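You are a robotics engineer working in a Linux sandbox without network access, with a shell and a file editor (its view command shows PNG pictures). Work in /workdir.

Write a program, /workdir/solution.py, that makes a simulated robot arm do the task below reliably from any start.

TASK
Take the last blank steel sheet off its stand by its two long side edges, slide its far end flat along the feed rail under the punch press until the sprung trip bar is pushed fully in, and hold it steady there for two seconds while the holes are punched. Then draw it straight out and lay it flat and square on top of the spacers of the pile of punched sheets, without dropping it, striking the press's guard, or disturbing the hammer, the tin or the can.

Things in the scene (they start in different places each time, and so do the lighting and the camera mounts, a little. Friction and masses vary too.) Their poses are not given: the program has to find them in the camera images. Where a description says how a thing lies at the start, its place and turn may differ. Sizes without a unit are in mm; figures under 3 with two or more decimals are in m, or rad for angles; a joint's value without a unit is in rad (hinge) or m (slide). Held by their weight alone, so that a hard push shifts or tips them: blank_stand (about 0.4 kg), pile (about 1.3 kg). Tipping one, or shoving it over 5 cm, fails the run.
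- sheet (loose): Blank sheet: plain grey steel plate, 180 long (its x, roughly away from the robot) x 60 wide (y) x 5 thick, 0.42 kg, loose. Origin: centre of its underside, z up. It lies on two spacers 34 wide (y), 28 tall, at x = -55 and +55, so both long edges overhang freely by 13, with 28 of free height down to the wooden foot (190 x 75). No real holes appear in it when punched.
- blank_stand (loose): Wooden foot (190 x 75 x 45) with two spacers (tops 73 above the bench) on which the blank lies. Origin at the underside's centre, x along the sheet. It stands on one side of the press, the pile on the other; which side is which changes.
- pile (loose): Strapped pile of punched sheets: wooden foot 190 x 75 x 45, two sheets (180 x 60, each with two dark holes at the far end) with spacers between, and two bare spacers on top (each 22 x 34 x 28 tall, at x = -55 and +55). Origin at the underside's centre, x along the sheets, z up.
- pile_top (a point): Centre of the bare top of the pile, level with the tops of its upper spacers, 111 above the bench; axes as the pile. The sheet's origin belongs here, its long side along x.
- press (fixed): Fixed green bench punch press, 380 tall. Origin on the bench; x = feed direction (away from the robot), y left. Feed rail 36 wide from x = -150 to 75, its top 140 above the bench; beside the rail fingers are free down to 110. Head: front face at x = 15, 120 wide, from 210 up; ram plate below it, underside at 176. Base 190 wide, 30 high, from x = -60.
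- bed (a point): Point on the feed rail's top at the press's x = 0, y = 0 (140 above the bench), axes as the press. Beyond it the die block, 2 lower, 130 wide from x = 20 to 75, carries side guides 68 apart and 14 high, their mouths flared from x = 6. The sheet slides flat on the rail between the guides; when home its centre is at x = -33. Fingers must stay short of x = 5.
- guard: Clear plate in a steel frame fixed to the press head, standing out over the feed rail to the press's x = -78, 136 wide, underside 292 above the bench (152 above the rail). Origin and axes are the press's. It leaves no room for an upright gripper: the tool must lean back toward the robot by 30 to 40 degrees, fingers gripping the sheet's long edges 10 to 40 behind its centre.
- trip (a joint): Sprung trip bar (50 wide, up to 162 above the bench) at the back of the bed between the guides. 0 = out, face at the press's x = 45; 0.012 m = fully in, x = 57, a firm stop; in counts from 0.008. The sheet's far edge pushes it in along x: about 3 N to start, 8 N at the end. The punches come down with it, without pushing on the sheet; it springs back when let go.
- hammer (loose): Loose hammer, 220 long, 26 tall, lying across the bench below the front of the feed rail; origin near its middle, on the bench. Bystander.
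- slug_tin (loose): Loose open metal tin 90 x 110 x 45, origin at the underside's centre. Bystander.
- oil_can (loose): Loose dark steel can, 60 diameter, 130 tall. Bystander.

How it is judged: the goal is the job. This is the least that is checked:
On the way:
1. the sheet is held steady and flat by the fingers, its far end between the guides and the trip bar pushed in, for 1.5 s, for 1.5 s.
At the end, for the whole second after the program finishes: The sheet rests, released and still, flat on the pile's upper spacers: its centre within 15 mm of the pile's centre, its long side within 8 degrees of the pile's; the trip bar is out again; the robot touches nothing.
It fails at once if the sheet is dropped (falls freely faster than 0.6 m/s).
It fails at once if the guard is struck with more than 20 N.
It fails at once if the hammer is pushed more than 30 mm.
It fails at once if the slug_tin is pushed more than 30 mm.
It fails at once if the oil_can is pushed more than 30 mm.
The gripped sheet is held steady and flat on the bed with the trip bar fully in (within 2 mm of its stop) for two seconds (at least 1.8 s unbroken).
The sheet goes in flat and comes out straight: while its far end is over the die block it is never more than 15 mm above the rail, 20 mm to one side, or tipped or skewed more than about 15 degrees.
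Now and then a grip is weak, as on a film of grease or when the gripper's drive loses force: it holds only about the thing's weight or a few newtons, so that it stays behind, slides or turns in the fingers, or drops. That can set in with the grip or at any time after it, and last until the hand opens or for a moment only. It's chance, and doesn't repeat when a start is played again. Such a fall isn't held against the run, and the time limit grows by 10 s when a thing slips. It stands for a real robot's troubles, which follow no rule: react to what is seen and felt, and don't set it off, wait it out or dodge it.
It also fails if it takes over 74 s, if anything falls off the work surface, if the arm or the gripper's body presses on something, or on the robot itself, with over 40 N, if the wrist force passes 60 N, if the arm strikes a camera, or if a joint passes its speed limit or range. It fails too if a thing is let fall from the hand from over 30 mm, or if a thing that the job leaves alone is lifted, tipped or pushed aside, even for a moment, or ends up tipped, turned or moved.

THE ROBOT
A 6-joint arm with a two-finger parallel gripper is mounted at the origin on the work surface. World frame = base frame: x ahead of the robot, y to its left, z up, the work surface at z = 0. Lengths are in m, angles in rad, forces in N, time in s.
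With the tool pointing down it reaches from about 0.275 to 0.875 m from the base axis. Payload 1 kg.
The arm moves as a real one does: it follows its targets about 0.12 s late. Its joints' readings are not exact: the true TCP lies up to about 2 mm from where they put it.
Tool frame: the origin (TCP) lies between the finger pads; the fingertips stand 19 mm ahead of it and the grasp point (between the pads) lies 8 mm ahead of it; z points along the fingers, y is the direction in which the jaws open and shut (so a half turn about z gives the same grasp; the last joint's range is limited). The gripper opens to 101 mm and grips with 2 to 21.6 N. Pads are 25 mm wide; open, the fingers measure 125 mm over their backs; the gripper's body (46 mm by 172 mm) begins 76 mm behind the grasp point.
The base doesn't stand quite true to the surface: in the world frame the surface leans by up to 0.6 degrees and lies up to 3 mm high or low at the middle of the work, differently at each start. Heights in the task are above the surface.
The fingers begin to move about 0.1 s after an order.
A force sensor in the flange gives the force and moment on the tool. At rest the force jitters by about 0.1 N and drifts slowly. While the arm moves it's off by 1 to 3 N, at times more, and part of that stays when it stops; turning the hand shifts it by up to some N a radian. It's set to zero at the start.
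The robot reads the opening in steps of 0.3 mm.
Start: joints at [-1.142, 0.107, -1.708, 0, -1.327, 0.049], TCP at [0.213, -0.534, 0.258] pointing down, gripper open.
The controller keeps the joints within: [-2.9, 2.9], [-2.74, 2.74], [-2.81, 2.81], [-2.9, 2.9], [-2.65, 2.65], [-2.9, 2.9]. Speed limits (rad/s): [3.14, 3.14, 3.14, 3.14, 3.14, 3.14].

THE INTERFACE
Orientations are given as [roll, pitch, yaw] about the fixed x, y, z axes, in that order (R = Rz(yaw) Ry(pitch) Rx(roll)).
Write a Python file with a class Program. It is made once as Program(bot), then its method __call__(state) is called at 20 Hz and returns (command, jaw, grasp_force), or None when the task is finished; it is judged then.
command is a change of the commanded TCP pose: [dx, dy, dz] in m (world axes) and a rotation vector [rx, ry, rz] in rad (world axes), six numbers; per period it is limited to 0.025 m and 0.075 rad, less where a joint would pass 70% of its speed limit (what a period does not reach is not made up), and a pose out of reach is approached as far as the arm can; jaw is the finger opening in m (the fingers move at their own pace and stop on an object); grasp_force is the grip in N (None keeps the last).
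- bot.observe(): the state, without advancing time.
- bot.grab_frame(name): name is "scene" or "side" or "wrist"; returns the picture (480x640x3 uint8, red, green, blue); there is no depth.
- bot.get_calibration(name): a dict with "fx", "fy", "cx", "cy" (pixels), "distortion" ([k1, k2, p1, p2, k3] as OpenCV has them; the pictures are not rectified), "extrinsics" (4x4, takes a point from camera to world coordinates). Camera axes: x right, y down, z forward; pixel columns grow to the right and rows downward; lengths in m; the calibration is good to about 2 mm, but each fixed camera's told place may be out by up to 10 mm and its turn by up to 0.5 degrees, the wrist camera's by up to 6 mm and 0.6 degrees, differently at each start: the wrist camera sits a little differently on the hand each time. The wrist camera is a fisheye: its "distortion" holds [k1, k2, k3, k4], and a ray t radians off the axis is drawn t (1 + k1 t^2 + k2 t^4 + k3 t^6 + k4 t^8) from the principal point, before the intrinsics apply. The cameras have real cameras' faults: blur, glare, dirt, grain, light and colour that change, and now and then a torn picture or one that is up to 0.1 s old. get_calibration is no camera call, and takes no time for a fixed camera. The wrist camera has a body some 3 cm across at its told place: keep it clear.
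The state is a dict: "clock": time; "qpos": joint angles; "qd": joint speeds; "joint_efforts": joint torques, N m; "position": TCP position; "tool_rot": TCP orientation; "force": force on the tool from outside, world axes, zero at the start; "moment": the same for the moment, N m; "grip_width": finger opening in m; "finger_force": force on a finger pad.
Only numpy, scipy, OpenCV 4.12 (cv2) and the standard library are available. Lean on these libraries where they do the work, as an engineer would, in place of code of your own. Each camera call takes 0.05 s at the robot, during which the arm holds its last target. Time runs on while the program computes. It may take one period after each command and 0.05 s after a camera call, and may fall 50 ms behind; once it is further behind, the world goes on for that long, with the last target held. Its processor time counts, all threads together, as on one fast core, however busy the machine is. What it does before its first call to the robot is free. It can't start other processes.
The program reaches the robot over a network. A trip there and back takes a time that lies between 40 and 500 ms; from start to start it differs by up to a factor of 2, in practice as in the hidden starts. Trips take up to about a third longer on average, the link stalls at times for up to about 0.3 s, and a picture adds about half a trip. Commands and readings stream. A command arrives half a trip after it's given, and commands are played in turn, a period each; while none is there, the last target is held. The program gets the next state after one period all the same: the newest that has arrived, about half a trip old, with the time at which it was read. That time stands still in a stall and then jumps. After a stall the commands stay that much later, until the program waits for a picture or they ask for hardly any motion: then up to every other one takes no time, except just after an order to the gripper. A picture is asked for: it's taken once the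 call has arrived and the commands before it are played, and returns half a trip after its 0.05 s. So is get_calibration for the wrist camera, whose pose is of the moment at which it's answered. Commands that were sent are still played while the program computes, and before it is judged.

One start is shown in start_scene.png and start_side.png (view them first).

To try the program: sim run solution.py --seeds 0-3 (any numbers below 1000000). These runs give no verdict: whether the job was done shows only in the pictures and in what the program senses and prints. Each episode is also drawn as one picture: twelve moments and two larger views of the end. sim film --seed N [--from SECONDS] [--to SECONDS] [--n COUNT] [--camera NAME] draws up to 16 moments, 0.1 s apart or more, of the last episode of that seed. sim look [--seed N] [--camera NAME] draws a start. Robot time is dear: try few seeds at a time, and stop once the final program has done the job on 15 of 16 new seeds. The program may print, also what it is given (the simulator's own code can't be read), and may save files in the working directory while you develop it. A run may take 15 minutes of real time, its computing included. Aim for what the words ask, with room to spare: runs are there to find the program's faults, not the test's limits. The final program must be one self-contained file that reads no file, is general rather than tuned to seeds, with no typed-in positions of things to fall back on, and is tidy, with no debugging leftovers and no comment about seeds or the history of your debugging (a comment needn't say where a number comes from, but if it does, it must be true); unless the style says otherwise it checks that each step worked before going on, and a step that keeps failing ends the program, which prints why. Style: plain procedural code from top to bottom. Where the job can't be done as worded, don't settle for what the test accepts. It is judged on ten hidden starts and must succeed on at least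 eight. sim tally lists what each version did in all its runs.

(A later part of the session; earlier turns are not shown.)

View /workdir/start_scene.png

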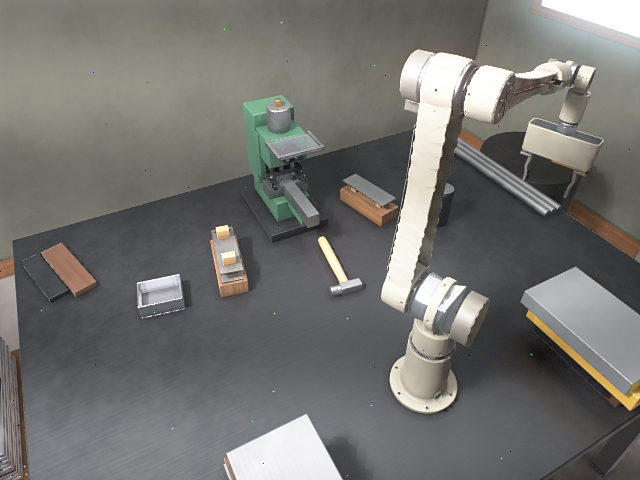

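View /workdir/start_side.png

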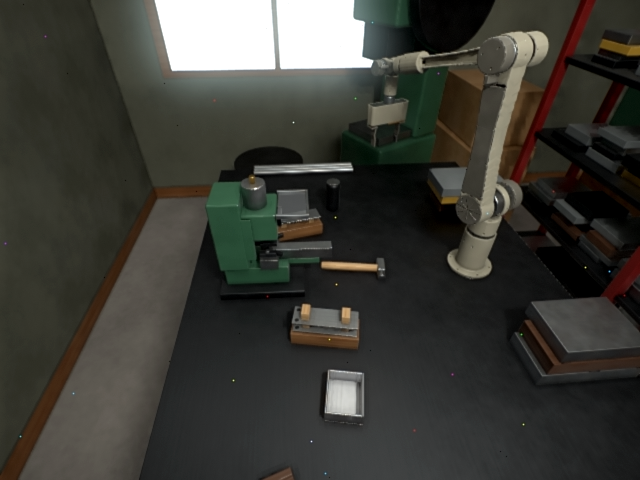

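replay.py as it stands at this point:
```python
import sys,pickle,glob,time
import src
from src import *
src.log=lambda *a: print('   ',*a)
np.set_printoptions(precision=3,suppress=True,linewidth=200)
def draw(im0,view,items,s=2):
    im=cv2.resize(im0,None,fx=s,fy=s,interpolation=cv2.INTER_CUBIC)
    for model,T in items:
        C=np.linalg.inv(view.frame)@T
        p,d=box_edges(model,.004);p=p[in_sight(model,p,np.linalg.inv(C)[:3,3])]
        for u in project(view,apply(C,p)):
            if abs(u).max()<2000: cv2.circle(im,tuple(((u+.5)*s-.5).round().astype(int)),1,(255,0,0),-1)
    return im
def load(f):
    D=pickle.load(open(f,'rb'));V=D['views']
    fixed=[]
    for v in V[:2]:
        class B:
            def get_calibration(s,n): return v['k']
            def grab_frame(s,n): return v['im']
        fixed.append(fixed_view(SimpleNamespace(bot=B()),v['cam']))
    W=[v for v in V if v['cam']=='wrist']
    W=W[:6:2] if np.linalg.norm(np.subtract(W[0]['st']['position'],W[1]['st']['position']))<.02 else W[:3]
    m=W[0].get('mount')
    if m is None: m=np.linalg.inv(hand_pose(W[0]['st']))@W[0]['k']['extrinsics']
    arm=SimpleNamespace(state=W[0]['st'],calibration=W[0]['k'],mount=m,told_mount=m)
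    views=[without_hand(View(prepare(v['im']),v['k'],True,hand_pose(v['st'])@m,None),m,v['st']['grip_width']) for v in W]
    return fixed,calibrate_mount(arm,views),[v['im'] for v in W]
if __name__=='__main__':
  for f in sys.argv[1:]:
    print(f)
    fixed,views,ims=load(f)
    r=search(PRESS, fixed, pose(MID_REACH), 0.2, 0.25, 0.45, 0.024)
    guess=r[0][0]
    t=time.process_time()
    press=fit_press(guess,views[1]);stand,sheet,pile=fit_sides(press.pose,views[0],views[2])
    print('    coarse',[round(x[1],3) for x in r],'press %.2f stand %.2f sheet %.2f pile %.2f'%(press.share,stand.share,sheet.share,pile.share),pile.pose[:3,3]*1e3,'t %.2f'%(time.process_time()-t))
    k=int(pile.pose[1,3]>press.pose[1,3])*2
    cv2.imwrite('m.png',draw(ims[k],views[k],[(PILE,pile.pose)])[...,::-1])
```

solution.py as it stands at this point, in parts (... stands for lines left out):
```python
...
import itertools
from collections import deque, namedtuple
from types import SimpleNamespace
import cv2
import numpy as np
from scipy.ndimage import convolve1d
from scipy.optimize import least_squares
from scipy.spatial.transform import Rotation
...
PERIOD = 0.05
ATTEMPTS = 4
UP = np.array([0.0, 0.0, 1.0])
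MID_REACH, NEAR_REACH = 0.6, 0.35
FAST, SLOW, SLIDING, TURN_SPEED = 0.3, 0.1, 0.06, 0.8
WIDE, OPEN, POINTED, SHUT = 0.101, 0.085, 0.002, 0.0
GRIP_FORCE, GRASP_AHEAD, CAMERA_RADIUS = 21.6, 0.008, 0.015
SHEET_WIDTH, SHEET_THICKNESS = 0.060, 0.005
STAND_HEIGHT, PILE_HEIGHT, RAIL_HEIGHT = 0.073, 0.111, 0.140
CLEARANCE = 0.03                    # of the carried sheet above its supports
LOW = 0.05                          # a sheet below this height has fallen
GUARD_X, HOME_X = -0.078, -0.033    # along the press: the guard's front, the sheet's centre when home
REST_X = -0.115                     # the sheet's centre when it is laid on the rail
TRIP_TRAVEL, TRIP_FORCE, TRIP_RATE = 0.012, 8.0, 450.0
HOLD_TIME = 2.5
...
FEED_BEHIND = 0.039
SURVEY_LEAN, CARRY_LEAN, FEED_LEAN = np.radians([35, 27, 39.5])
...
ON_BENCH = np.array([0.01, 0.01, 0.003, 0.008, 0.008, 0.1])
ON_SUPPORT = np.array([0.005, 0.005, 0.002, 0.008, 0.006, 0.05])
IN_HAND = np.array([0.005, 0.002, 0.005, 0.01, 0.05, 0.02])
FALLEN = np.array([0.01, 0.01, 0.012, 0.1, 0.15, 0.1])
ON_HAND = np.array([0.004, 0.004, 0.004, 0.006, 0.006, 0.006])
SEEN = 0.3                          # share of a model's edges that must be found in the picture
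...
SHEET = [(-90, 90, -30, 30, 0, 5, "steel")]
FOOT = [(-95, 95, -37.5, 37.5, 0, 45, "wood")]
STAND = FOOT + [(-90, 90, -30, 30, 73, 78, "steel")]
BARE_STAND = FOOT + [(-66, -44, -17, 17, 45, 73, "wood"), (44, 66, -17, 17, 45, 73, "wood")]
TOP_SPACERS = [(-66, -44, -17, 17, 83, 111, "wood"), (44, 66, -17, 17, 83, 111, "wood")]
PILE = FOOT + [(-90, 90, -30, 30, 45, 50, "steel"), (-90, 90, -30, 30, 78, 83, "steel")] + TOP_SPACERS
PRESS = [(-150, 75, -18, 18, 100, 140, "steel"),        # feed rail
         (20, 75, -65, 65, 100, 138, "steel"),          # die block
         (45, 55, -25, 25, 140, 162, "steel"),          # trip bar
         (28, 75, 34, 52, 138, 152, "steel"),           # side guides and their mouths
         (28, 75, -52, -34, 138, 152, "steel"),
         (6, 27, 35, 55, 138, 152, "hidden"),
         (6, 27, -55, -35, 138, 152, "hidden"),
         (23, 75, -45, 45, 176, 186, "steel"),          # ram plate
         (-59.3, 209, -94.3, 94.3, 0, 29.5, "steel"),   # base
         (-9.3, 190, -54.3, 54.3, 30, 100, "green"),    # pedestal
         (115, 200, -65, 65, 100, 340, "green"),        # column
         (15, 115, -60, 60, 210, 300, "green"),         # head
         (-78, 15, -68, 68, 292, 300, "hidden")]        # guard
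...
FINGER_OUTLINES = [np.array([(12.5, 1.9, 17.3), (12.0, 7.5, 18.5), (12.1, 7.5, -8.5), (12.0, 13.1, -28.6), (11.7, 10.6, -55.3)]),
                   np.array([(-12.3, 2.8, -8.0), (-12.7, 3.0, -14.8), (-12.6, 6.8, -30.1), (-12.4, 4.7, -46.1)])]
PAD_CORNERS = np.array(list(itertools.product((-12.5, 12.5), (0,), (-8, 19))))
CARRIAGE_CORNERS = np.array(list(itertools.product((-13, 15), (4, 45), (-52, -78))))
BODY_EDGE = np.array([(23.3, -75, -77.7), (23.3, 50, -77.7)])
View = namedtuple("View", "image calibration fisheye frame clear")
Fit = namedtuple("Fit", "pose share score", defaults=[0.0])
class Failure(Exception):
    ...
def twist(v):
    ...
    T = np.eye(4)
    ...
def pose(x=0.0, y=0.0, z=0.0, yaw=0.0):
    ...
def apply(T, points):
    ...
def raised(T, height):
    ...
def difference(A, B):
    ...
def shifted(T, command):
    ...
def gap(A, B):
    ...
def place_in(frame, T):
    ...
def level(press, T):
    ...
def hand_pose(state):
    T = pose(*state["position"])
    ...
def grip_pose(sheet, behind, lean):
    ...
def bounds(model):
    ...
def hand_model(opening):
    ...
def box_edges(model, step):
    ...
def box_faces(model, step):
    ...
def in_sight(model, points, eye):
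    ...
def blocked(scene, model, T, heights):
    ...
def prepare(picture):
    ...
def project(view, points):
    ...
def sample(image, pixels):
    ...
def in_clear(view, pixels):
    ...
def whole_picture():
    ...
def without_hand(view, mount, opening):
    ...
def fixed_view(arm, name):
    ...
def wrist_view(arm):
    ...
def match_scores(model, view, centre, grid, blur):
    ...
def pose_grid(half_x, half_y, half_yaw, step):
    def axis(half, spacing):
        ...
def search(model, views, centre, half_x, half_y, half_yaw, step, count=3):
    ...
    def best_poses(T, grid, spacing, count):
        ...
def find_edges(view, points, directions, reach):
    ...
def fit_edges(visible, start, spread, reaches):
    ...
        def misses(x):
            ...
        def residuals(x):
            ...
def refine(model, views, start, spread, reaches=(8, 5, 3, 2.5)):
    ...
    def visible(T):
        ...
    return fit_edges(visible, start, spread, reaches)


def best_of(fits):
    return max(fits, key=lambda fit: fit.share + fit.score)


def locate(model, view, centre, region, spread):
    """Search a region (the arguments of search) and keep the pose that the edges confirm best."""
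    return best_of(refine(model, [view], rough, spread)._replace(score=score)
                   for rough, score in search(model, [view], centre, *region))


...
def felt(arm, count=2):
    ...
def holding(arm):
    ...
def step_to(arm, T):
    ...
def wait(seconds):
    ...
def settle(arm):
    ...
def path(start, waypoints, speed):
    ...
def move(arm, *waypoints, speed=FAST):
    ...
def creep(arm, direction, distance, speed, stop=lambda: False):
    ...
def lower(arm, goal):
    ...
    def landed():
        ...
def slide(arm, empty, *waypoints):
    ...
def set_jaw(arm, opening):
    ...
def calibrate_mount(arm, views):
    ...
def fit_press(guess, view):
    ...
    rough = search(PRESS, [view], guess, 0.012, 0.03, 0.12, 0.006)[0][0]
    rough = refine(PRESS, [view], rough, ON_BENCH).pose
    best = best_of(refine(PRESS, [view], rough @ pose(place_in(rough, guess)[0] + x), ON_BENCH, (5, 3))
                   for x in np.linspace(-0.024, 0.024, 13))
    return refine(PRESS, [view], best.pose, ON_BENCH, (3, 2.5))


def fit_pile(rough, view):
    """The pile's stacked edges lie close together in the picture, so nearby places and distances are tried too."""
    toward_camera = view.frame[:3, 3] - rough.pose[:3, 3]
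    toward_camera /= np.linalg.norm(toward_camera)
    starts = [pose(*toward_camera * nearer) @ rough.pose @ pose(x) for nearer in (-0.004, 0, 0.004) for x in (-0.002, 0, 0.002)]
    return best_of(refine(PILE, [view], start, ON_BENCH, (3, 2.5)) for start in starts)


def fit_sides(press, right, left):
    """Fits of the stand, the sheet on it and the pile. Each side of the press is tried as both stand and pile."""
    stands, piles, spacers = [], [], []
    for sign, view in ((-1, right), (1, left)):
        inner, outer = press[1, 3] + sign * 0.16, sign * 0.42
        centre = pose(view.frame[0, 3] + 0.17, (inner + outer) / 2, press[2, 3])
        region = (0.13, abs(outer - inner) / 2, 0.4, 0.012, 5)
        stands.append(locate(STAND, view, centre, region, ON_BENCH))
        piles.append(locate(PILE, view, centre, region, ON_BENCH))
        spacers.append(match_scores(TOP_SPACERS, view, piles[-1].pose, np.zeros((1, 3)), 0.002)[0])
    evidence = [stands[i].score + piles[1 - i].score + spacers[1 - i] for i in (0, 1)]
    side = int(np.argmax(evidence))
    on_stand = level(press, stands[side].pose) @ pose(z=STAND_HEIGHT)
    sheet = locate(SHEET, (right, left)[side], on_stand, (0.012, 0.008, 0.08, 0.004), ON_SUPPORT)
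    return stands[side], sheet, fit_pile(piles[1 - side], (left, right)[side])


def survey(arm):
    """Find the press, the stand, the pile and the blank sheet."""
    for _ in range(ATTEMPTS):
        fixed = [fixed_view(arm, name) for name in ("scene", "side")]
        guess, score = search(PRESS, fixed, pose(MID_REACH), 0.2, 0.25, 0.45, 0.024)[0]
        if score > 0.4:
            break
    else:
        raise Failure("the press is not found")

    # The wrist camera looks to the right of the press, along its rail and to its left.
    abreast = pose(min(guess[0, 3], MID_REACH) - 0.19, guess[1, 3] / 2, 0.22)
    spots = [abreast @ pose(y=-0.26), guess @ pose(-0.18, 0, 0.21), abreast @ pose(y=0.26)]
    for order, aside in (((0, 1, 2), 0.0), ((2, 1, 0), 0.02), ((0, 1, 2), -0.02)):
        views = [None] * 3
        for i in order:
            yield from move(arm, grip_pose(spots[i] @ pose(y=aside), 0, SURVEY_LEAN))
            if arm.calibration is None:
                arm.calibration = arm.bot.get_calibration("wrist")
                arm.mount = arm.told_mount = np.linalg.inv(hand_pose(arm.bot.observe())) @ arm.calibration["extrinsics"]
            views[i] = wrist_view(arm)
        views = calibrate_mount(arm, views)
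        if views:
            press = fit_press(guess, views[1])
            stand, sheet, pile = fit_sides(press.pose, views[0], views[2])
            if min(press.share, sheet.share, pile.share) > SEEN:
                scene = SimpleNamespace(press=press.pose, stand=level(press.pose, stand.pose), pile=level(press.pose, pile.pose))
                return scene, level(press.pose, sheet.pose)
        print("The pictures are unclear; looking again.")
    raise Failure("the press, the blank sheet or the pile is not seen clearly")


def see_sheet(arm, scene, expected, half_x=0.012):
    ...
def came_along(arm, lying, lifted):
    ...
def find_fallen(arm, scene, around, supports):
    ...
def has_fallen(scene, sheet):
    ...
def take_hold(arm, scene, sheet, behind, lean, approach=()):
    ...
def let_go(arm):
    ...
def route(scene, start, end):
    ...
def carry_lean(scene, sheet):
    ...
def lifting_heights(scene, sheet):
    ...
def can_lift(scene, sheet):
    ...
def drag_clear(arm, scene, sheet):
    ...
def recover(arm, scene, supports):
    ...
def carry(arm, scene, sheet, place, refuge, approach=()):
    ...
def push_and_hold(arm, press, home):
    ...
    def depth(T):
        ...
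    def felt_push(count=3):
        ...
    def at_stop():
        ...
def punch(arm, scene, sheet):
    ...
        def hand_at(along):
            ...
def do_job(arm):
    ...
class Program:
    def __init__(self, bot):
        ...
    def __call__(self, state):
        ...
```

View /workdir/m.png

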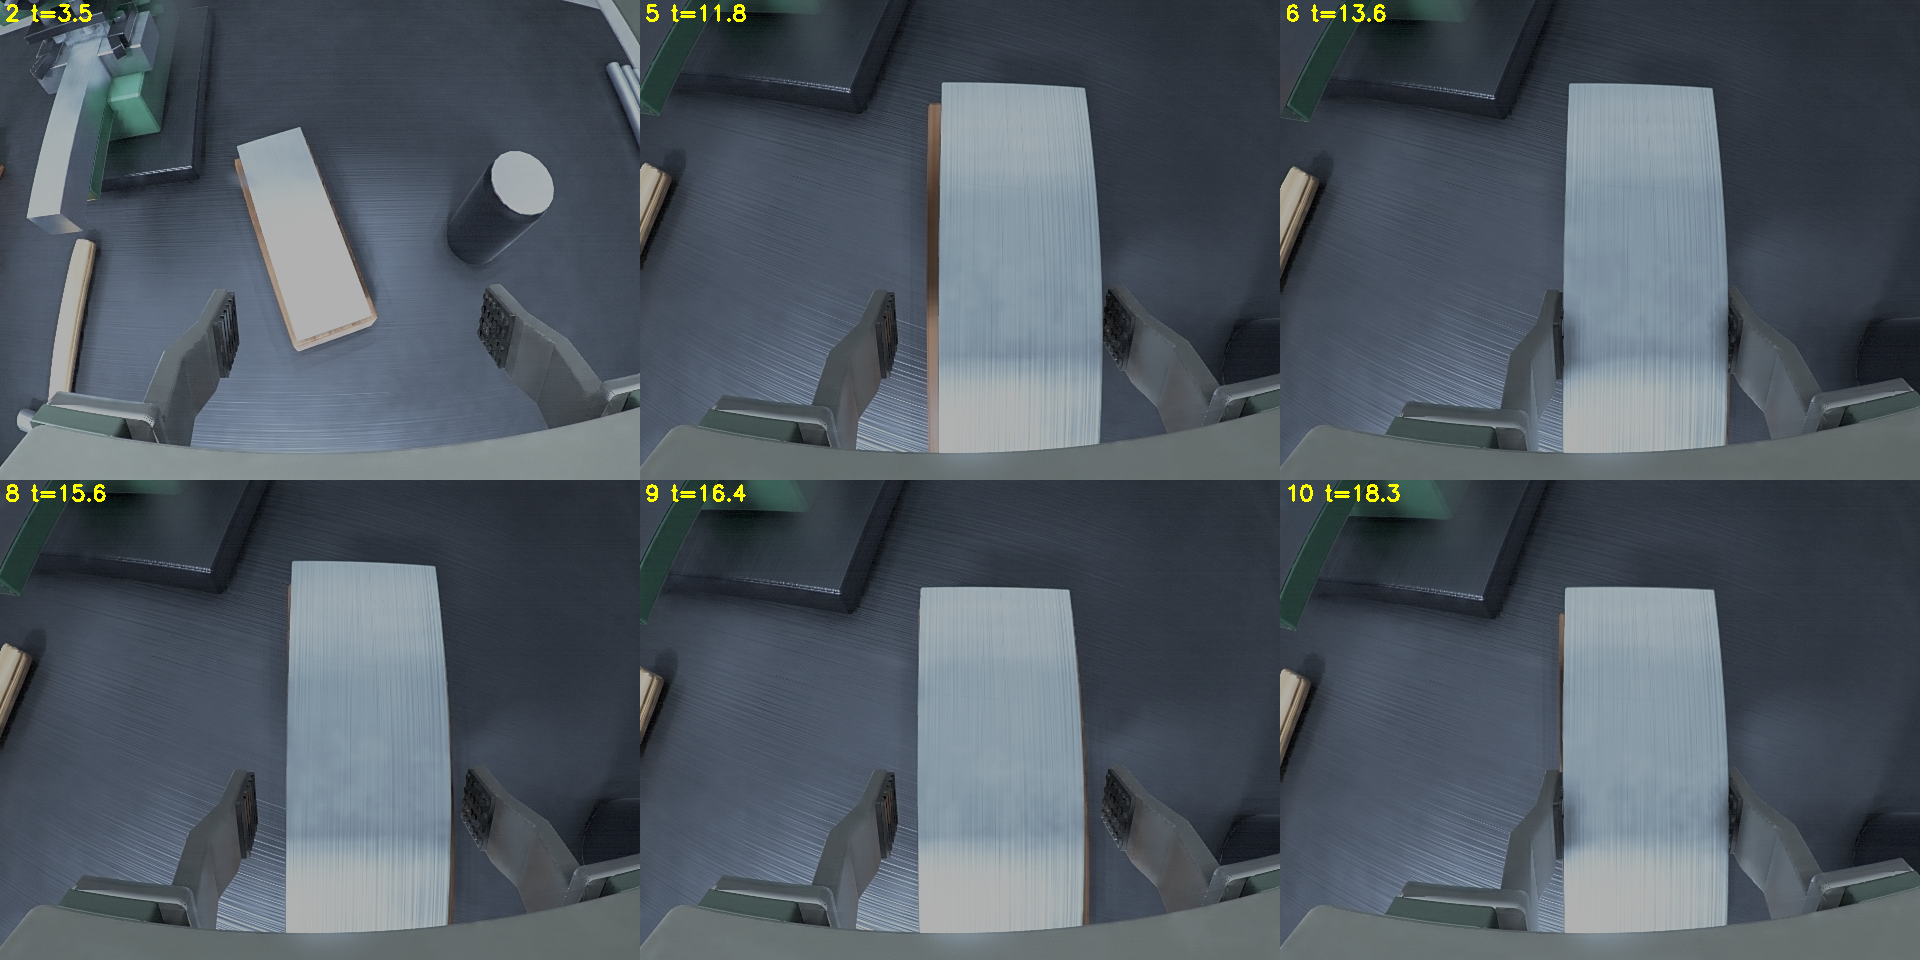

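```bash
cd /workdir && cat > rep4.py <<'E'
from replay import *
f='data/r_179922640817.pkl'
fixed,views,ims=load(f)
guess=search(PRESS, fixed, pose(MID_REACH), 0.2, 0.25, 0.45, 0.024)[0][0]
press=fit_press(guess,views[1]);stand,sheet,pile=fit_sides(press.pose,views[0],views[2])
for n,x in (('press',press),('stand',stand),('sheet',sheet),('pile',pile)): print(n,x.pose[:3,3]*1e3,Rotation.from_matrix(x.pose[:3,:3]).as_rotvec(degrees=True),x.share,x.score)
print(views[0].frame[:3,3])
a=draw(ims[0],views[0],[(STAND,stand.pose)],4)[400:1500,800:1600];b=draw(ims[0],views[0],[(SHEET,sheet.pose)],4)[400:1500,800:1600]
cv2.imwrite('m.png',np.hstack([a,b])[...,::-1])
v=views[0]
on=level(press.pose,stand.pose)@pose(z=STAND_HEIGHT)
for dz in (0,.004,.008):
  for dx in (-.005,0,.005,.01,.015):
    q=refine(SHEET,[v],on@pose(dx,0,dz),ON_SUPPORT,(5,3,2.5));print(dz,dx,q.pose[:3,3]*1e3,round(q.share,2))
E
python3 rep4.py
```

View /workdir/m.png

```text
    mount [-0.63  -1.225 -0.962] 0.6329621044272916
    margin 0.3787630498409271
press [658.814 -40.318  -2.598] [-0.848 -0.32   4.656] 0.6163662436983073 0.0
stand [ 522.174 -249.505   -8.016] [ 0.185 -0.022 19.046] 0.4829363014091378 0.6333368420600891
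sheet [ 509.805 -247.332   64.747] [-0.884 -0.221 19.078] 0.5643744488533464 0.6212378740310669
pile [564.052 217.011  -0.166] [-0.434 -0.261 -6.193] 0.6038344638022048 0.0
[ 0.393 -0.267  0.392]
0 -0.005 [ 521.165 -250.47    66.332] 0.32
0 0 [ 521.597 -250.43    65.794] 0.32
0 0.005 [ 522.018 -250.388   65.266] 0.32
0 0.01 [ 531.297 -245.777   67.764] 0.16
0 0.015 [ 534.959 -244.559   67.658] 0.16
0.004 -0.005 [ 518.271 -250.641   70.494] 0.68
0.004 0 [ 518.614 -250.6     70.064] 0.66
0.004 0.005 [ 526.516 -247.508   72.244] 0.14
0.004 0.01 [ 531.715 -245.766   72.278] 0.14
0.004 0.015 [ 535.88  -244.382   72.259] 0.2
0.008 -0.005 [ 516.447 -250.837   73.227] 0.49
0.008 0 [ 516.717 -250.791   72.903] 0.5
0.008 0.005 [ 526.496 -247.428   73.646] 0.14
0.008 0.01 [ 531.734 -245.692   73.654] 0.14
0.008 0.015 [ 536.521 -244.107   73.639] 0.19
```

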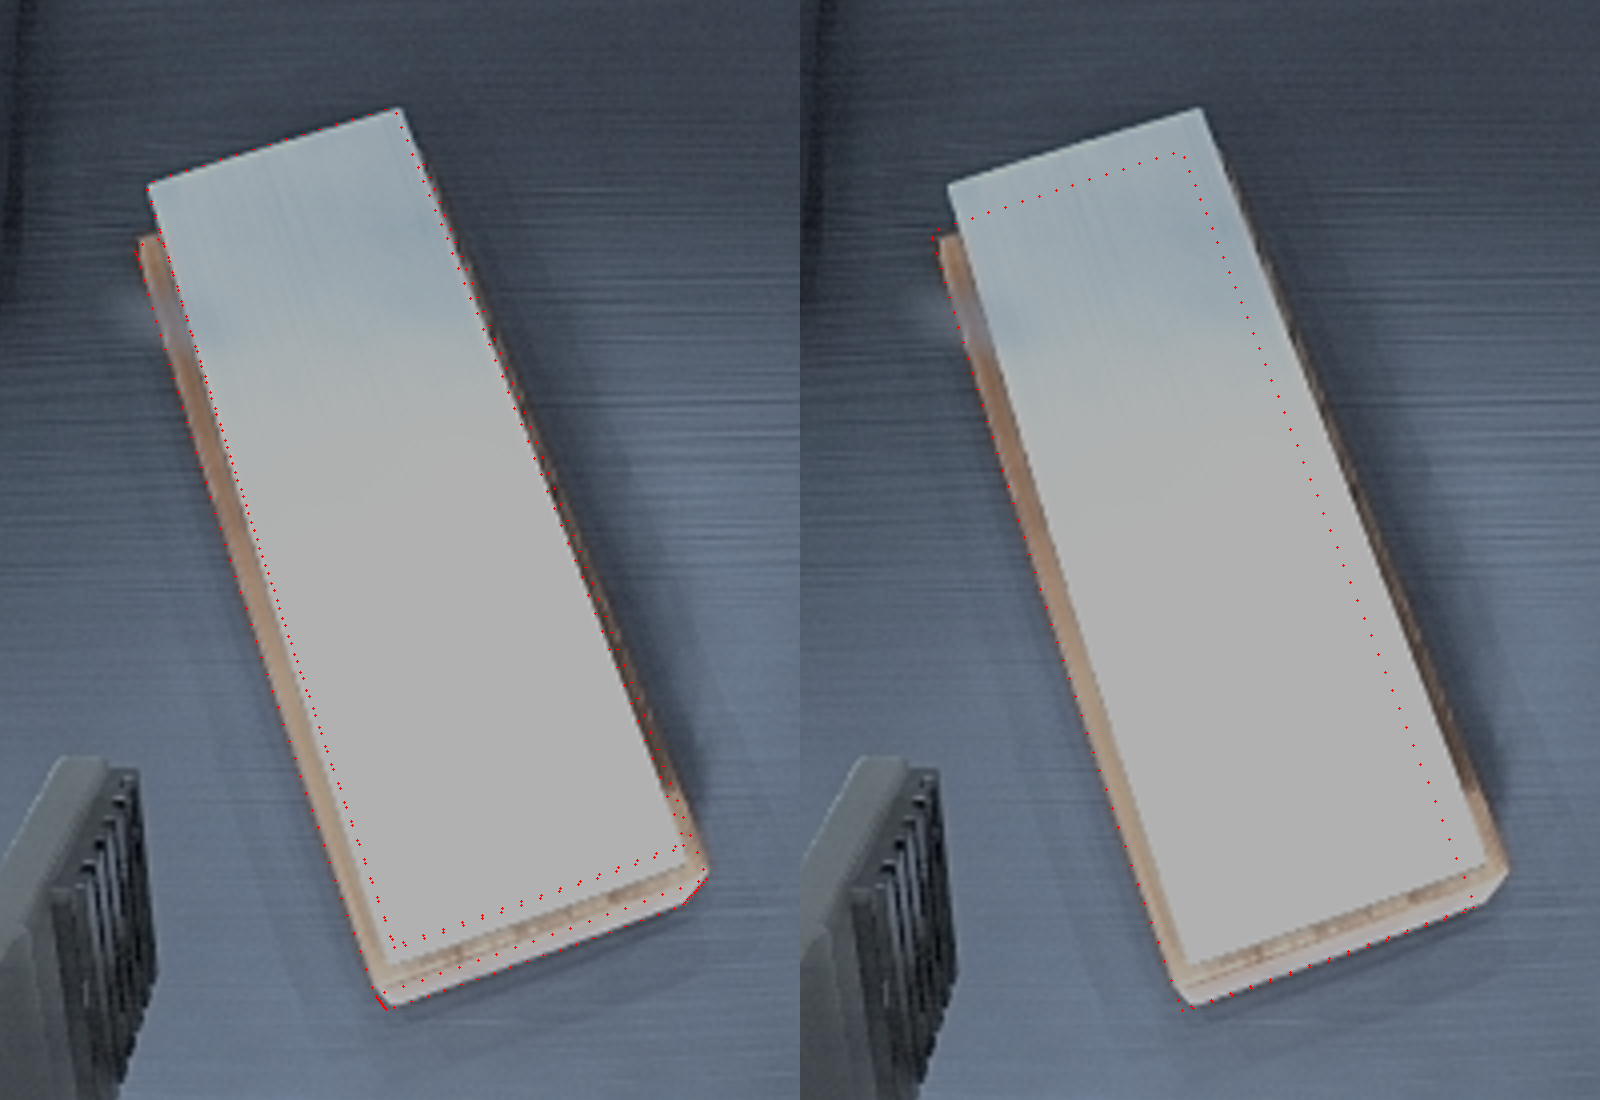

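```bash
cd /workdir && cp src.py src_v1.py && python3 - <<'E'
s=open('src.py').read()
def rep(a,b):
    global s
    assert s.count(a)==1,a
    s=s.replace(a,b)
a=s.index('def fit_pile(');b=s.index('def fit_sides(')
s=s[:a]+s[b:]
rep('''def locate(model, view, centre, region, spread):''','''def polish(model, view, fit, spread, shifts=(0.0,)):
    """A fit can stick at a wrong distance or on a neighbouring edge: restart it nearer, further and shifted lengthwise."""
    toward_camera = view.frame[:3, 3] - fit.pose[:3, 3]
    toward_camera /= np.linalg.norm(toward_camera)
    starts = [pose(*toward_camera * nearer) @ fit.pose @ pose(x) for nearer in (0, -0.003, 0.003, -0.006, 0.006) for x in shifts]
    return best_of(refine(model, [view], start, spread, (3, 2.5)) for start in starts)


def locate(model, view, centre, region, spread):''')
a=s.index('    on_stand = level(press, stands[side]');b=s.index('def survey(')
s=s[:a]+'''    stand_view, pile_view = (left, right) if side else (right, left)
    stand = polish(STAND, stand_view, stands[side], ON_BENCH, (0, -0.002, 0.002))
    pile = polish(PILE, pile_view, piles[1 - side], ON_BENCH, (0, -0.002, 0.002))
    on_stand = level(press, stand.pose) @ pose(z=STAND_HEIGHT)
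    sheet = locate(SHEET, stand_view, on_stand, (0.012, 0.008, 0.08, 0.004), ON_SUPPORT)
    return stand, polish(SHEET, stand_view, sheet, ON_SUPPORT), pile


'''+s[b:]
open('src.py','w').write(s)
E
cat > rep5.py <<'E'
from replay import *
src.log=lambda *a: None
for f in sys.argv[1:]:
    fixed,views,ims=load(f)
    guess=search(PRESS, fixed, pose(MID_REACH), 0.2, 0.25, 0.45, 0.024)[0][0]
    t=time.process_time()
    press=fit_press(guess,views[1]);stand,sheet,pile=fit_sides(press.pose,views[0],views[2])
    print(f[5:],'stand %.2f sheet %.2f pile %.2f'%(stand.share,sheet.share,pile.share),'sheet-stand',(place_in(stand.pose,sheet.pose)*1e3).round(1),'z',[round(place_in(press.pose,x.pose)[2]*1e3,1) for x in (stand,sheet,pile)],'t %.2f'%(time.process_time()-t))
E
cat > rep6.py <<'E'
from replay import *
for f in sys.argv[1:]:
    D=pickle.load(open(f,'rb'));print(f)
    sees=[(t,a) for t,a in D['msgs'] if a[0]=='see']
    for v in D['views'][5:]:
        if v['st']['grip_width']<.08 or not any(abs(t-v['st']['clock'])<.45 for t,a in sees): continue
        H=hand_pose(v['st']);lean=np.arccos(-H[2,2])
        if H[2,3]>.16 or lean<.3: continue
        E=H@np.linalg.inv(grip_pose(np.eye(4),*((FEED_BEHIND,FEED_LEAN) if lean>.6 else (0,CARRY_LEAN))))
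        view=without_hand(View(prepare(v['im']),v['k'],True,H@v['mount'],None),v['mount'],v['st']['grip_width'])
        a=locate(SHEET,view,E,(0.024,0.012,0.12,0.006),ON_SUPPORT)
        t=time.process_time();b=polish(SHEET,view,a,ON_SUPPORT)
        print('  %.1f z%.0f'%(v['st']['clock'],E[2,3]*1e3),(place_in(E,a.pose)[:3]*1e3).round(1),'%.2f'%a.share,'->',(place_in(E,b.pose)[:3]*1e3).round(1),'%.2f'%b.share,'t %.2f'%(time.process_time()-t))
E
export OMP_NUM_THREADS=1; python3 rep5.py data/s_*.pkl data/r_17992247*.pkl data/r_179922569993.pkl data/r_179922570156.pkl data/r_179922571241.pkl data/r_179922570284.pkl data/r_179922640817.pkl | sed 's/np.float64//g' & python3 rep6.py data/r_179922569993.pkl data/r_179922570156.pkl data/r_179922571241.pkl data/r_179922570284.pkl data/r_179922640817.pkl data/r_17992247*.pkl > o6.txt; wait; cat o6.txt
```

```text
s_179922424851.pkl stand 0.47 sheet 0.63 pile 0.57 sheet-stand [ 4.8  3.  67.9 30.2] z [(-0.6), (67.3), (5.2)] t 3.13
s_179922424954.pkl stand 0.61 sheet 0.95 pile 0.57 sheet-stand [ 0.3 -0.  72.1 -0.2] z [(6.0), (78.2), (-2.3)] t 3.10
s_179922425139.pkl stand 0.50 sheet 0.63 pile 0.60 sheet-stand [-0.  -1.1 70.9  8. ] z [(-2.9), (68.0), (2.7)] t 3.26
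s_179922425234.pkl stand 0.44 sheet 0.68 pile 0.55 sheet-stand [  6.4   0.8  67.  -20.4] z [(15.0), (82.1), (-6.1)] t 3.12
s_179922426366.pkl stand 0.44 sheet 0.80 pile 0.70 sheet-stand [ 1.6  0.3 70.6  0.4] z [(9.4), (80.0), (-1.7)] t 3.03
s_179922426390.pkl stand 0.74 sheet 0.89 pile 0.58 sheet-stand [-0.4 -0.  74.2 -0. ] z [(3.1), (77.3), (0.9)] t 2.77
s_179922426876.pkl stand 0.51 sheet 0.83 pile 0.55 sheet-stand [-0.2 -0.1 73.6 -5.1] z [(-7.3), (66.3), (8.0)] t 3.11
s_179922427210.pkl stand 0.61 sheet 0.98 pile 0.65 sheet-stand [-0.   0.2 72.2 -0. ] z [(8.1), (80.2), (-0.7)] t 2.97
s_179922427704.pkl stand 0.52 sheet 0.84 pile 0.68 sheet-stand [ 0.2 -0.3 71.9  2.1] z [(-3.4), (68.5), (7.1)] t 3.17
s_179922427735.pkl stand 0.47 sheet 0.78 pile 0.49 sheet-stand [-0.7 -0.  72.  -1.8] z [(5.8), (77.8), (-3.7)] t 3.02
s_179922428139.pkl stand 0.50 sheet 0.81 pile 0.60 sheet-stand [-1.  -0.1 72.5  2.8] z [(3.9), (76.5), (2.8)] t 2.99
s_179922428387.pkl stand 0.42 sheet 0.84 pile 0.55 sheet-stand [ 1.1  0.  70.7 -4.4] z [(8.6), (79.4), (-4.9)] t 3.02
r_179922476699.pkl stand 0.62 sheet 0.81 pile 0.60 sheet-stand [-0.9  0.7 75.   0.8] z [(2.5), (77.5), (-0.9)] t 3.00
r_179922476731.pkl stand 0.54 sheet 0.92 pile 0.40 sheet-stand [-0.3  0.2 74.5 -1.3] z [(3.6), (78.1), (-4.0)] t 2.94
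r_179922476859.pkl stand 0.45 sheet 0.78 pile 0.62 sheet-stand [ 2.4 -1.4 70.   6.1] z [(-8.4), (61.5), (6.1)] t 3.11
r_179922477008.pkl stand 0.51 sheet 0.57 pile 0.67 sheet-stand [ 0.7  3.1 72.5 23.8] z [(-6.6), (66.0), (6.0)] t 3.02
r_179922569993.pkl stand 0.59 sheet 0.80 pile 0.66 sheet-stand [-0.3 -0.  73.3 -1.4] z [(1.8), (75.1), (-1.7)] t 3.11
r_179922570156.pkl stand 0.47 sheet 0.80 pile 0.64 sheet-stand [-0.3  0.1 73.3  0.5] z [(3.5), (76.8), (-4.0)] t 3.08
r_179922571241.pkl stand 0.50 sheet 0.80 pile 0.72 sheet-stand [-5.7  0.1 72.3 -2.5] z [(4.5), (76.9), (6.3)] t 3.15
r_179922570284.pkl stand 0.55 sheet 0.81 pile 0.40 sheet-stand [-2.   0.1 74.7  1.4] z [(3.3), (78.0), (-3.8)] t 3.32
r_179922640817.pkl stand 0.51 sheet 0.59 pile 0.64 sheet-stand [-11.    6.6  69.8  -0.3] z [(-8.8), (61.1), (6.5)] t 3.11
data/r_179922569993.pkl
  11.4 z76 [-1.7 -1.5  0.1] 0.91 -> [-1.7 -1.5 -0. ] 0.91 t 0.06
  17.5 z142 [ 0.6  0.1 -0.6] 0.77 -> [ 0.7  0.1 -0.9] 0.79 t 0.05
  18.8 z142 [-0.2  1.  -0.2] 0.64 -> [-0.2  1.  -0.3] 0.64 t 0.05
  30.2 z142 [ 0.  -0.1  0.1] 0.60 -> [ 0.  -0.1  0.1] 0.60 t 0.05
  31.7 z141 [-0.6 -1.1  0.3] 0.97 -> [-0.6 -1.1  0. ] 0.98 t 0.06
  37.9 z113 [ 1.  -0.5 -1.2] 0.95 -> [ 1.  -0.6 -1.4] 0.95 t 0.06
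data/r_179922570156.pkl
  10.4 z75 [-1.4  1.5  0.6] 0.92 -> [-1.3  1.5  0.3] 0.92 t 0.06
  17.1 z141 [ 0.  -0.3 -1.2] 0.68 -> [-0.1 -0.3 -0.8] 0.73 t 0.06
  18.7 z140 [0.1 1.  0.1] 0.60 -> [ 0.7  0.9 -0.3] 0.62 t 0.06
  30.5 z141 [-0.5 -0.3 -0.7] 0.59 -> [ 0.2 -0.4 -1.3] 0.62 t 0.06
  31.9 z140 [ 0.3 -0.8  0.5] 0.68 -> [ 0.3 -0.8  0.3] 0.73 t 0.06
  38.2 z110 [ 0.2 -1.  -1.4] 0.96 -> [ 0.5 -1.1 -1.9] 0.96 t 0.06
data/r_179922571241.pkl
  12.2 z74 [ 0.7 -0.6  0.2] 0.89 -> [ 0.7 -0.6  0.3] 0.89 t 0.07
  16.0 z77 [-2.   0.3 -1. ] 0.76 -> [-1.8  0.2 -1.4] 0.77 t 0.07
  16.9 z75 [-1.  -0.2 -0. ] 0.78 -> [-1.  -0.2 -0. ] 0.78 t 0.07
  23.1 z139 [2.7 0.5 1.9] 0.68 -> [2.8 0.5 1.9] 0.69 t 0.07
  24.6 z139 [0.1 4.4 2.2] 0.64 -> [0.  4.4 2.4] 0.64 t 0.08
  35.5 z141 [ 0.5 -0.2  0.4] 0.64 -> [ 1.3 -0.2 -0.1] 0.65 t 0.07
  37.0 z141 [ 0.3 -0.9  0.3] 0.63 -> [ 0.3 -0.9  0.4] 0.64 t 0.09
  43.2 z112 [1.1 0.8 0.1] 0.95 -> [1.2 0.8 0.2] 0.96 t 0.07
data/r_179922570284.pkl
  11.9 z76 [-1.8 -0.8 -1.7] 0.95 -> [-1.5 -1.  -2.6] 0.96 t 0.09
  18.1 z140 [36.3  0.  -1.2] 0.50 -> [36.4  0.  -1.3] 0.50 t 0.07
  19.4 z139 [-0.1  1.3 -0.2] 0.61 -> [ 0.3  1.2 -0.5] 0.61 t 0.06
  30.3 z139 [-0.  -0.2 -0.1] 0.61 -> [-0.  -0.2 -0.1] 0.61 t 0.06
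  31.7 z139 [-0.1 -0.8  0.2] 0.42 -> [-0.1 -0.8  0.2] 0.42 t 0.07
  37.7 z110 [ 0.4 -0.7 -1.3] 0.89 -> [ 0.6 -0.7 -1.7] 0.90 t 0.06
data/r_179922640817.pkl
  11.8 z65 [11.  -7.6  0.7] 0.65 -> [ 7.9 -5.8  5.7] 0.83 t 0.06
  15.6 z66 [11.9 -3.1  0.4] 0.68 -> [ 8.8 -1.5  5.4] 0.82 t 0.06
  16.4 z65 [-0.4 -0.3 -0. ] 0.68 -> [-0.4 -0.3 -0. ] 0.68 t 0.06
  20.3 z66 [-0.7 -2.6  0.8] 0.68 -> [-3.4 -1.   5.8] 0.89 t 0.05
  21.0 z66 [-0.8  0.5  1.1] 0.71 -> [-3.4  2.   6. ] 0.93 t 0.05
  25.2 z67 [-0.  -2.3  1. ] 0.68 -> [-1.7 -1.2  4.1] 0.95 t 0.06
  25.9 z68 [-0.8  0.1  1. ] 0.71 -> [-2.2  0.9  3.5] 0.95 t 0.05
  32.0 z139 [ 0.1 -0.1 -0.1] 0.73 -> [ 0.2 -0.2 -0.3] 0.74 t 0.05
  33.4 z139 [-0.7  1.  -0.3] 0.64 -> [-0.   1.  -0.8] 0.65 t 0.05
  43.0 z139 [ 9.   0.7 -0.5] 0.00 -> [ 9.   0.7 -0.6] 0.00 t 0.05
  44.2 z139 [-0.4 -0.5 -0.2] 0.48 -> [-0.3 -0.5 -0.3] 0.48 t 0.05
  52.9 z139 [37.7  0.9 -0.5] 0.57 -> [37.7  0.8 -1. ] 0.62 t 0.06
  54.1 z139 [ 0.9 -0.5  0.1] 0.58 -> [ 0.9 -0.5  0.1] 0.58 t 0.06
  63.2 z139 [ 6.   0.7 -0.6] 0.00 -> [ 6.   0.7 -0.7] 0.00 t 0.05
  64.4 z139 [-0.4 -0.5 -0.2] 0.59 -> [-0.4 -0.5 -0.2] 0.59 t 0.05
  75.8 z140 [-1.1  0.1 -0.8] 0.64 -> [-0.3  0.1 -1.4] 0.66 t 0.06
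  77.2 z139 [ 0.6 -0.7  0.2] 0.72 -> [ 0.7 -0.7  0. ] 0.74 t 0.05
  83.4 z110 [ 0.2  1.2 -0.6] 0.96 -> [ 0.4  1.1 -1.1] 1.00 t 0.06
data/r_179922476699.pkl
  11.4 z75 [-3.6  0.4 -0.9] 0.99 -> [-3.6  0.4 -1. ] 0.99 t 0.06
  17.4 z140 [ 0.4 -0.2 -0.5] 0.77 -> [ 0.3 -0.2 -0.3] 0.82 t 0.06
  18.8 z140 [-1.1  0.9 -0.5] 0.68 -> [-1.   0.9 -0.6] 0.68 t 0.06
  29.8 z141 [-1.5 -0.3 -1.8] 0.67 -> [-1.3 -0.3 -1.9] 0.67 t 0.06
  31.0 z139 [ 0.4 -1.   0.1] 0.77 -> [ 0.4 -1.   0.1] 0.77 t 0.06
  36.9 z108 [ 0.9 -0.8 -0.4] 0.99 -> [ 1.  -0.8 -0.4] 0.99 t 0.05
data/r_179922476731.pkl
  11.3 z73 [-1.6  0.9  0.1] 0.90 -> [-1.3  0.8 -0.5] 0.90 t 0.06
  17.5 z138 [ 1.2 -0.2  0.1] 0.64 -> [ 1.5 -0.3 -0.5] 0.65 t 0.06
  18.8 z138 [ 0.2  0.8 -0.7] 0.62 -> [ 0.4  0.8 -0.8] 0.63 t 0.06
  30.1 z137 [-0.7 -0.5 -0.9] 0.63 -> [-0.5 -0.5 -1.1] 0.62 t 0.06
  31.6 z136 [ 0.3 -0.5  1.6] 0.68 -> [ 0.1 -0.5  2. ] 0.70 t 0.05
  37.4 z107 [ 1.  -0.7 -0.4] 0.88 -> [ 1.1 -0.7 -0.5] 0.88 t 0.07
data/r_179922476859.pkl
  14.2 z71 [ 0.1 -0.4 -1.5] 0.99 -> [ 0.1 -0.4 -1.6] 0.99 t 0.06
  21.4 z137 [ 1.6  0.5 -0.6] 0.49 -> [ 1.3  0.6 -0.1] 0.65 t 0.06
  22.9 z137 [ 0.5  1.3 -0.3] 0.61 -> [ 0.3  1.3 -0.2] 0.61 t 0.06
  34.4 z139 [-1.8 -0.7 -2.7] 0.54 -> [-1.4 -0.8 -2.9] 0.53 t 0.06
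  36.0 z136 [1.7 0.  0.1] 0.42 -> [ 1.7 -0.   0.1] 0.42 t 0.06
  42.2 z110 [ 1.5  0.7 -0.7] 0.95 -> [ 1.6  0.6 -0.9] 0.97 t 0.07
data/r_179922477008.pkl
  13.7 z73 [ 1.3 -1.4  0.5] 1.00 -> [ 1.2 -1.4  0.6] 1.00 t 0.06
  20.4 z141 [ 0.4  0.1 -0.1] 0.98 -> [ 0.4  0.1 -0.1] 0.98 t 0.07
  21.9 z141 [-0.9  1.1  0.1] 0.66 -> [-0.9  1.1  0.1] 0.66 t 0.05
  33.5 z143 [-2.2 -0.4 -2. ] 0.61 -> [-1.8 -0.4 -2.2] 0.62 t 0.06
  34.8 z140 [ 2.  -0.6  0.7] 0.98 -> [ 1.9 -0.6  0.9] 0.98 t 0.07
  41.2 z112 [ 0.3  0.7 -0.1] 1.00 -> [ 0.4  0.7 -0.2] 1.00 t 0.06
```

```bash
cd /workdir && cat > rep7.py <<'E'
from replay import *
out=[]
for f,t0 in (('data/r_179922570284.pkl',18.1),('data/r_179922570284.pkl',31.7),('data/r_179922476859.pkl',36.0)):
    D=pickle.load(open(f,'rb'))
    v=min(D['views'],key=lambda v:abs(v['st']['clock']-t0));H=hand_pose(v['st'])
    E=H@np.linalg.inv(grip_pose(np.eye(4),0,CARRY_LEAN))
    view=without_hand(View(prepare(v['im']),v['k'],True,H@v['mount'],None),v['mount'],v['st']['grip_width'])
    for r,sc in search(SHEET,[view],E,0.024,0.012,0.12,0.006):
        a=refine(SHEET,[view],r,ON_SUPPORT);print(t0,(place_in(E,r)*1e3).round(1),sc,(place_in(E,a.pose)*1e3).round(1),a.share)
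    a=locate(SHEET,view,E,(0.024,0.012,0.12,0.006),ON_SUPPORT)
    out.append(draw(v['im'],view,[(SHEET,a.pose)],2)[:,320:960])
cv2.imwrite('m.png',np.hstack(out)[...,::-1])
E
python3 rep7.py
```

View /workdir/m.png

```text
18.1 [-3.  0.  0.  0.] 0.7302265167236328 [-0.1 -0.1 -1.1  2.1] 0.40355562548072954
18.1 [33. -0. -0.  0.] 0.7262434363365173 [36.3  0.  -1.2  2.4] 0.5
18.1 [  3.4   4.1  -0.  -60. ] 0.6595110893249512 [ -0.5   2.8  -1.  -37.4] 0.3405026123034995
31.7 [33.  0.  0.  0.] 0.7269390821456909 [33.  -0.7  0.1  1.3] 0.0
31.7 [ 0.  0. -0.  0.] 0.7208420038223267 [-0.1 -0.8  0.2  1.6] 0.42088342464732104
31.7 [  3.1   1.1  -0.  -60. ] 0.671796977519989 [-0.  -0.8  0.2  1.3] 0.42088342464732104
36.0 [ 0. -0.  0. -0.] 0.758224606513977 [1.7 0.  0.1 2.1] 0.42426406871192857
36.0 [27. -0.  0. -0.] 0.7266169786453247 [27.   0.   0.1  2.3] 0.0
36.0 [  1.9   2.7   0.  -60. ] 0.7181858420372009 [1.7 0.  0.2 1.8] 0.42426406871192857
```

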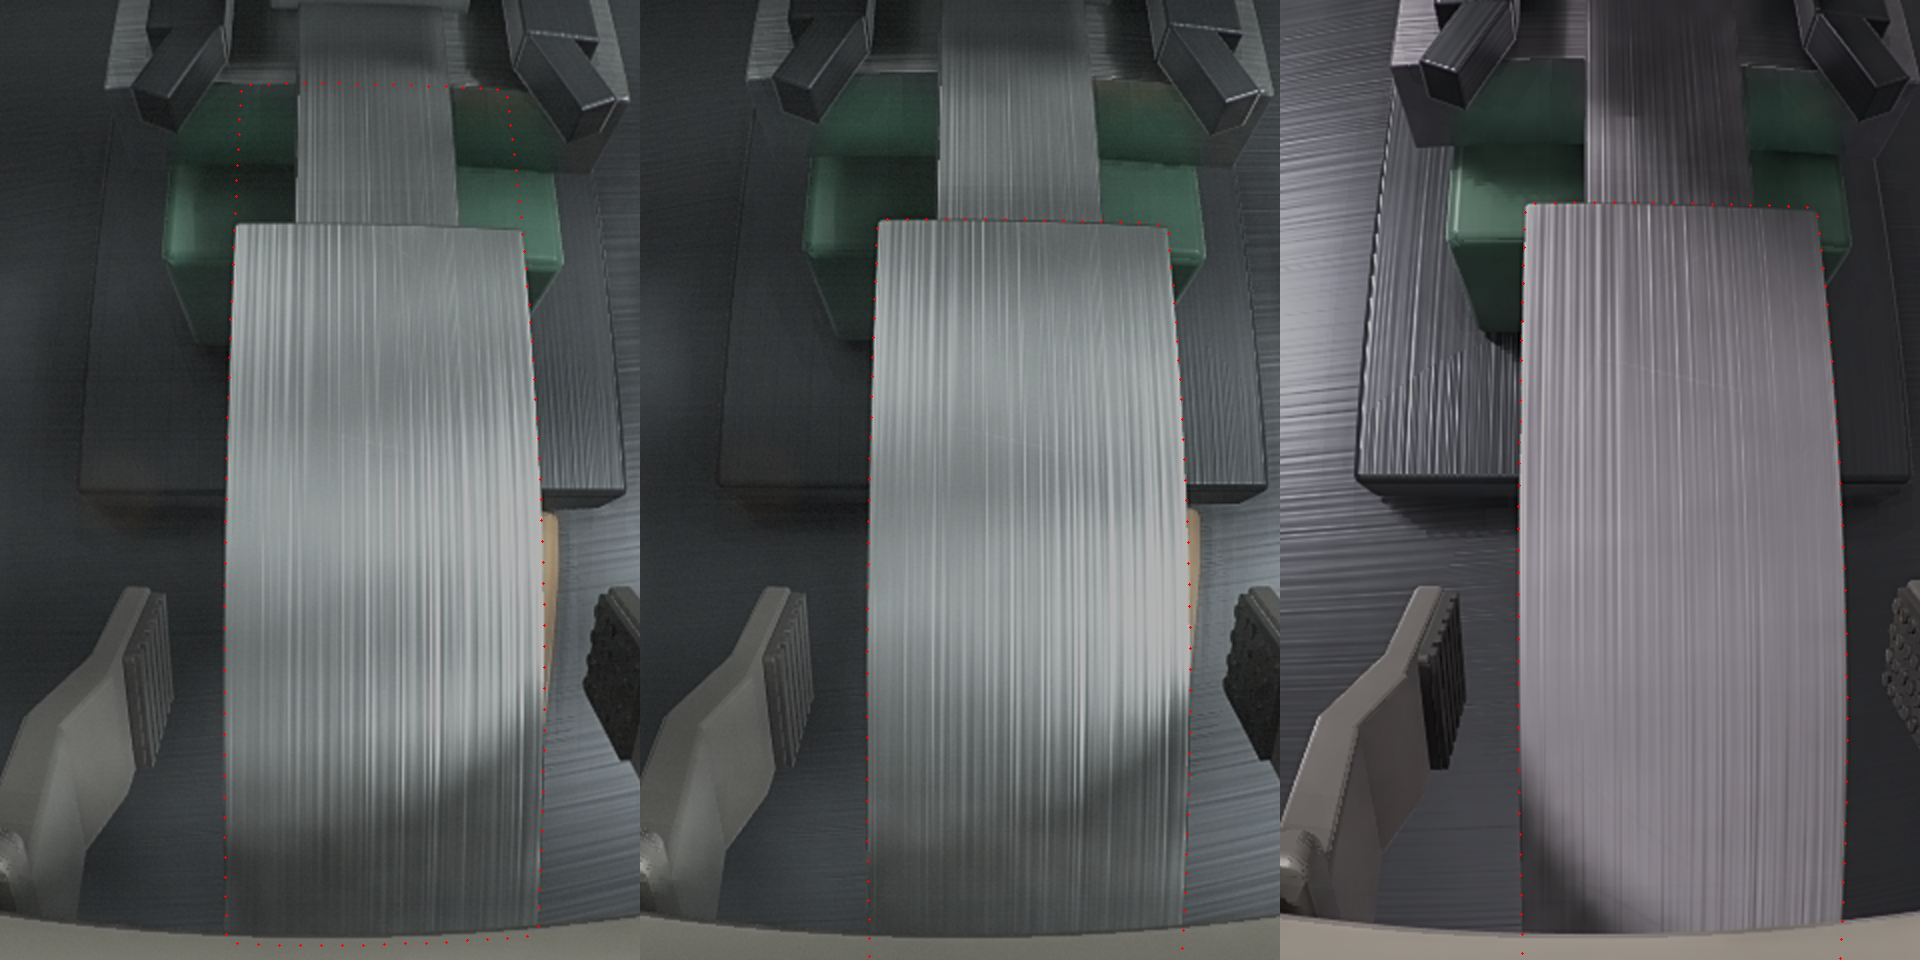

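```bash
cd /workdir && cat > rep8.py <<'E'
from replay import *
def prof(view,T,reach=2.5):
    C=np.linalg.inv(view.frame)@T
    p,d=box_edges(SHEET,.004);s=in_sight(SHEET,p,np.linalg.inv(C)[:3,3])&in_clear(view,project(view,apply(C,p)));p,d=p[s],d[s]
    pts=apply(C,p);pixels=project(view,pts);t=project(view,pts+1e-3*d@C[:3,:3].T)-pixels;t/=np.linalg.norm(t,axis=1,keepdims=True);n=t[:,::-1]*(1,-1)
    steps=np.arange(-reach-1.5,reach+1.51,.5);line=pixels[:,None]+steps[:,None]*n[:,None]
    pr=np.mean([sample(view.image,line+k*t[:,None]) for k in (-3,-1.5,0,1.5,3)],0);sl=np.linalg.norm(pr[:,3:]-pr[:,:-3],axis=2)
    return np.median(sl),sl[d[:,0]==0].max(1)
np.set_printoptions(precision=2)
for f in sys.argv[1:]:
    D=pickle.load(open(f,'rb'))
    for v in D['views'][5:]:
        H=hand_pose(v['st']);lean=np.arccos(-H[2,2])
        if v['st']['grip_width']<.08 or not .135<H[2,3]<.16 or lean>.6: continue
        E=H@np.linalg.inv(grip_pose(np.eye(4),0,CARRY_LEAN))
        view=without_hand(View(prepare(v['im']),v['k'],True,H@v['mount'],None),v['mount'],v['st']['grip_width'])
        a=locate(SHEET,view,E,(0.006,0.012,0.12,0.006),ON_SUPPORT)
        print('%.2f'%a.share,'med %.3f'%prof(view,a.pose)[0],prof(view,a.pose)[1],'\n      off',prof(view,a.pose@pose(-.014))[1],prof(view,a.pose@pose(.016))[1]);break
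E
python3 rep8.py data/r_179922569993.pkl data/r_179922570156.pkl data/r_179922571241.pkl data/r_179922570284.pkl data/r_179922640817.pkl data/r_17992247*.pkl
```

```text
0.77 med 0.039 [0.21 0.22 0.2  0.12 0.06 0.06 0.06 0.06 0.05 0.1  0.11 0.15 0.2  0.19 0.17] 
      off [0.01 0.01 0.01 0.01 0.01 0.01 0.01 0.01 0.01 0.01 0.01 0.01 0.01 0.01 0.  ] [0.05 0.05 0.05 0.01 0.01 0.01 0.01 0.01 0.01 0.01 0.01 0.01 0.08 0.07 0.06]
0.68 med 0.056 [0.42 0.49 0.49 0.42 0.12 0.1  0.07 0.06 0.11 0.08 0.07 0.05 0.13 0.14 0.11] 
      off [0.01 0.   0.   0.01 0.01 0.   0.01 0.   0.   0.   0.   0.   0.01 0.   0.02] [0.08 0.05 0.05 0.03 0.01 0.   0.01 0.   0.01 0.01 0.   0.01 0.17 0.17 0.13]
0.68 med 0.054 [0.23 0.22 0.25 0.25 0.09 0.07 0.12 0.09 0.09 0.08 0.07 0.08 0.41 0.43 0.45] 
      off [0.01 0.01 0.01 0.01 0.01 0.01 0.01 0.   0.01 0.   0.   0.   0.   0.01 0.01] [0.02 0.02 0.01 0.03 0.01 0.01 0.01 0.01 0.01 0.01 0.   0.01 0.01 0.02 0.02]
0.40 med 0.063 [0.16 0.16 0.18 0.13 0.11 0.14 0.15 0.12 0.09 0.09 0.09 0.1  0.53 0.54 0.5 ] 
      off [0.   0.01 0.01 0.01 0.01 0.01 0.01 0.01 0.01 0.   0.   0.01 0.01 0.   0.  ] [0.2  0.17 0.17 0.03 0.01 0.01 0.01 0.01 0.01 0.01 0.01 0.01 0.1  0.07 0.08]
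0.73 med 0.071 [0.27 0.34 0.38 0.2  0.12 0.13 0.12 0.12 0.11 0.12 0.17 0.18 0.34 0.28 0.2  0.22] 
      off [0.01 0.   0.   0.01 0.01 0.01 0.01 0.01 0.01 0.01 0.02 0.02 0.01 0.01 0.01 0.42] [0.07 0.1  0.13 0.04 0.02 0.01 0.02 0.02 0.03 0.02 0.01 0.02 0.26 0.21 0.22 0.06]
0.77 med 0.052 [0.38 0.39 0.37 0.31 0.16 0.1  0.09 0.1  0.1  0.09 0.07 0.07 0.16 0.18 0.19] 
      off [0.   0.   0.   0.01 0.   0.   0.   0.   0.01 0.01 0.01 0.01 0.01 0.01 0.01] [0.03 0.03 0.03 0.03 0.01 0.01 0.   0.01 0.   0.   0.01 0.01 0.03 0.04 0.03]
0.64 med 0.083 [0.37 0.39 0.47 0.36 0.15 0.15 0.08 0.13 0.14 0.13 0.11 0.1  0.26 0.24 0.22 0.22] 
      off [0.02 0.01 0.   0.   0.   0.01 0.   0.01 0.   0.   0.   0.   0.   0.   0.   0.34] [0.04 0.05 0.06 0.04 0.01 0.02 0.01 0.01 0.02 0.01 0.01 0.01 0.08 0.07 0.07 0.03]
0.49 med 0.081 [0.18 0.21 0.23 0.19 0.14 0.12 0.15 0.11 0.08 0.06 0.08 0.06 0.44 0.35 0.4 ] 
      off [0.01 0.01 0.02 0.01 0.01 0.01 0.01 0.01 0.   0.   0.   0.   0.   0.   0.  ] [0.08 0.11 0.13 0.03 0.01 0.01 0.02 0.02 0.02 0.03 0.03 0.02 0.14 0.05 0.04]
0.98 med 0.068 [0.18 0.22 0.23 0.2  0.18 0.18 0.15 0.16 0.2  0.19 0.19 0.18 0.39 0.35 0.27] 
      off [0.   0.   0.   0.   0.01 0.01 0.01 0.01 0.   0.01 0.   0.   0.   0.01 0.01] [0.1  0.05 0.04 0.01 0.01 0.01 0.01 0.01 0.01 0.   0.01 0.01 0.18 0.12 0.04]
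```

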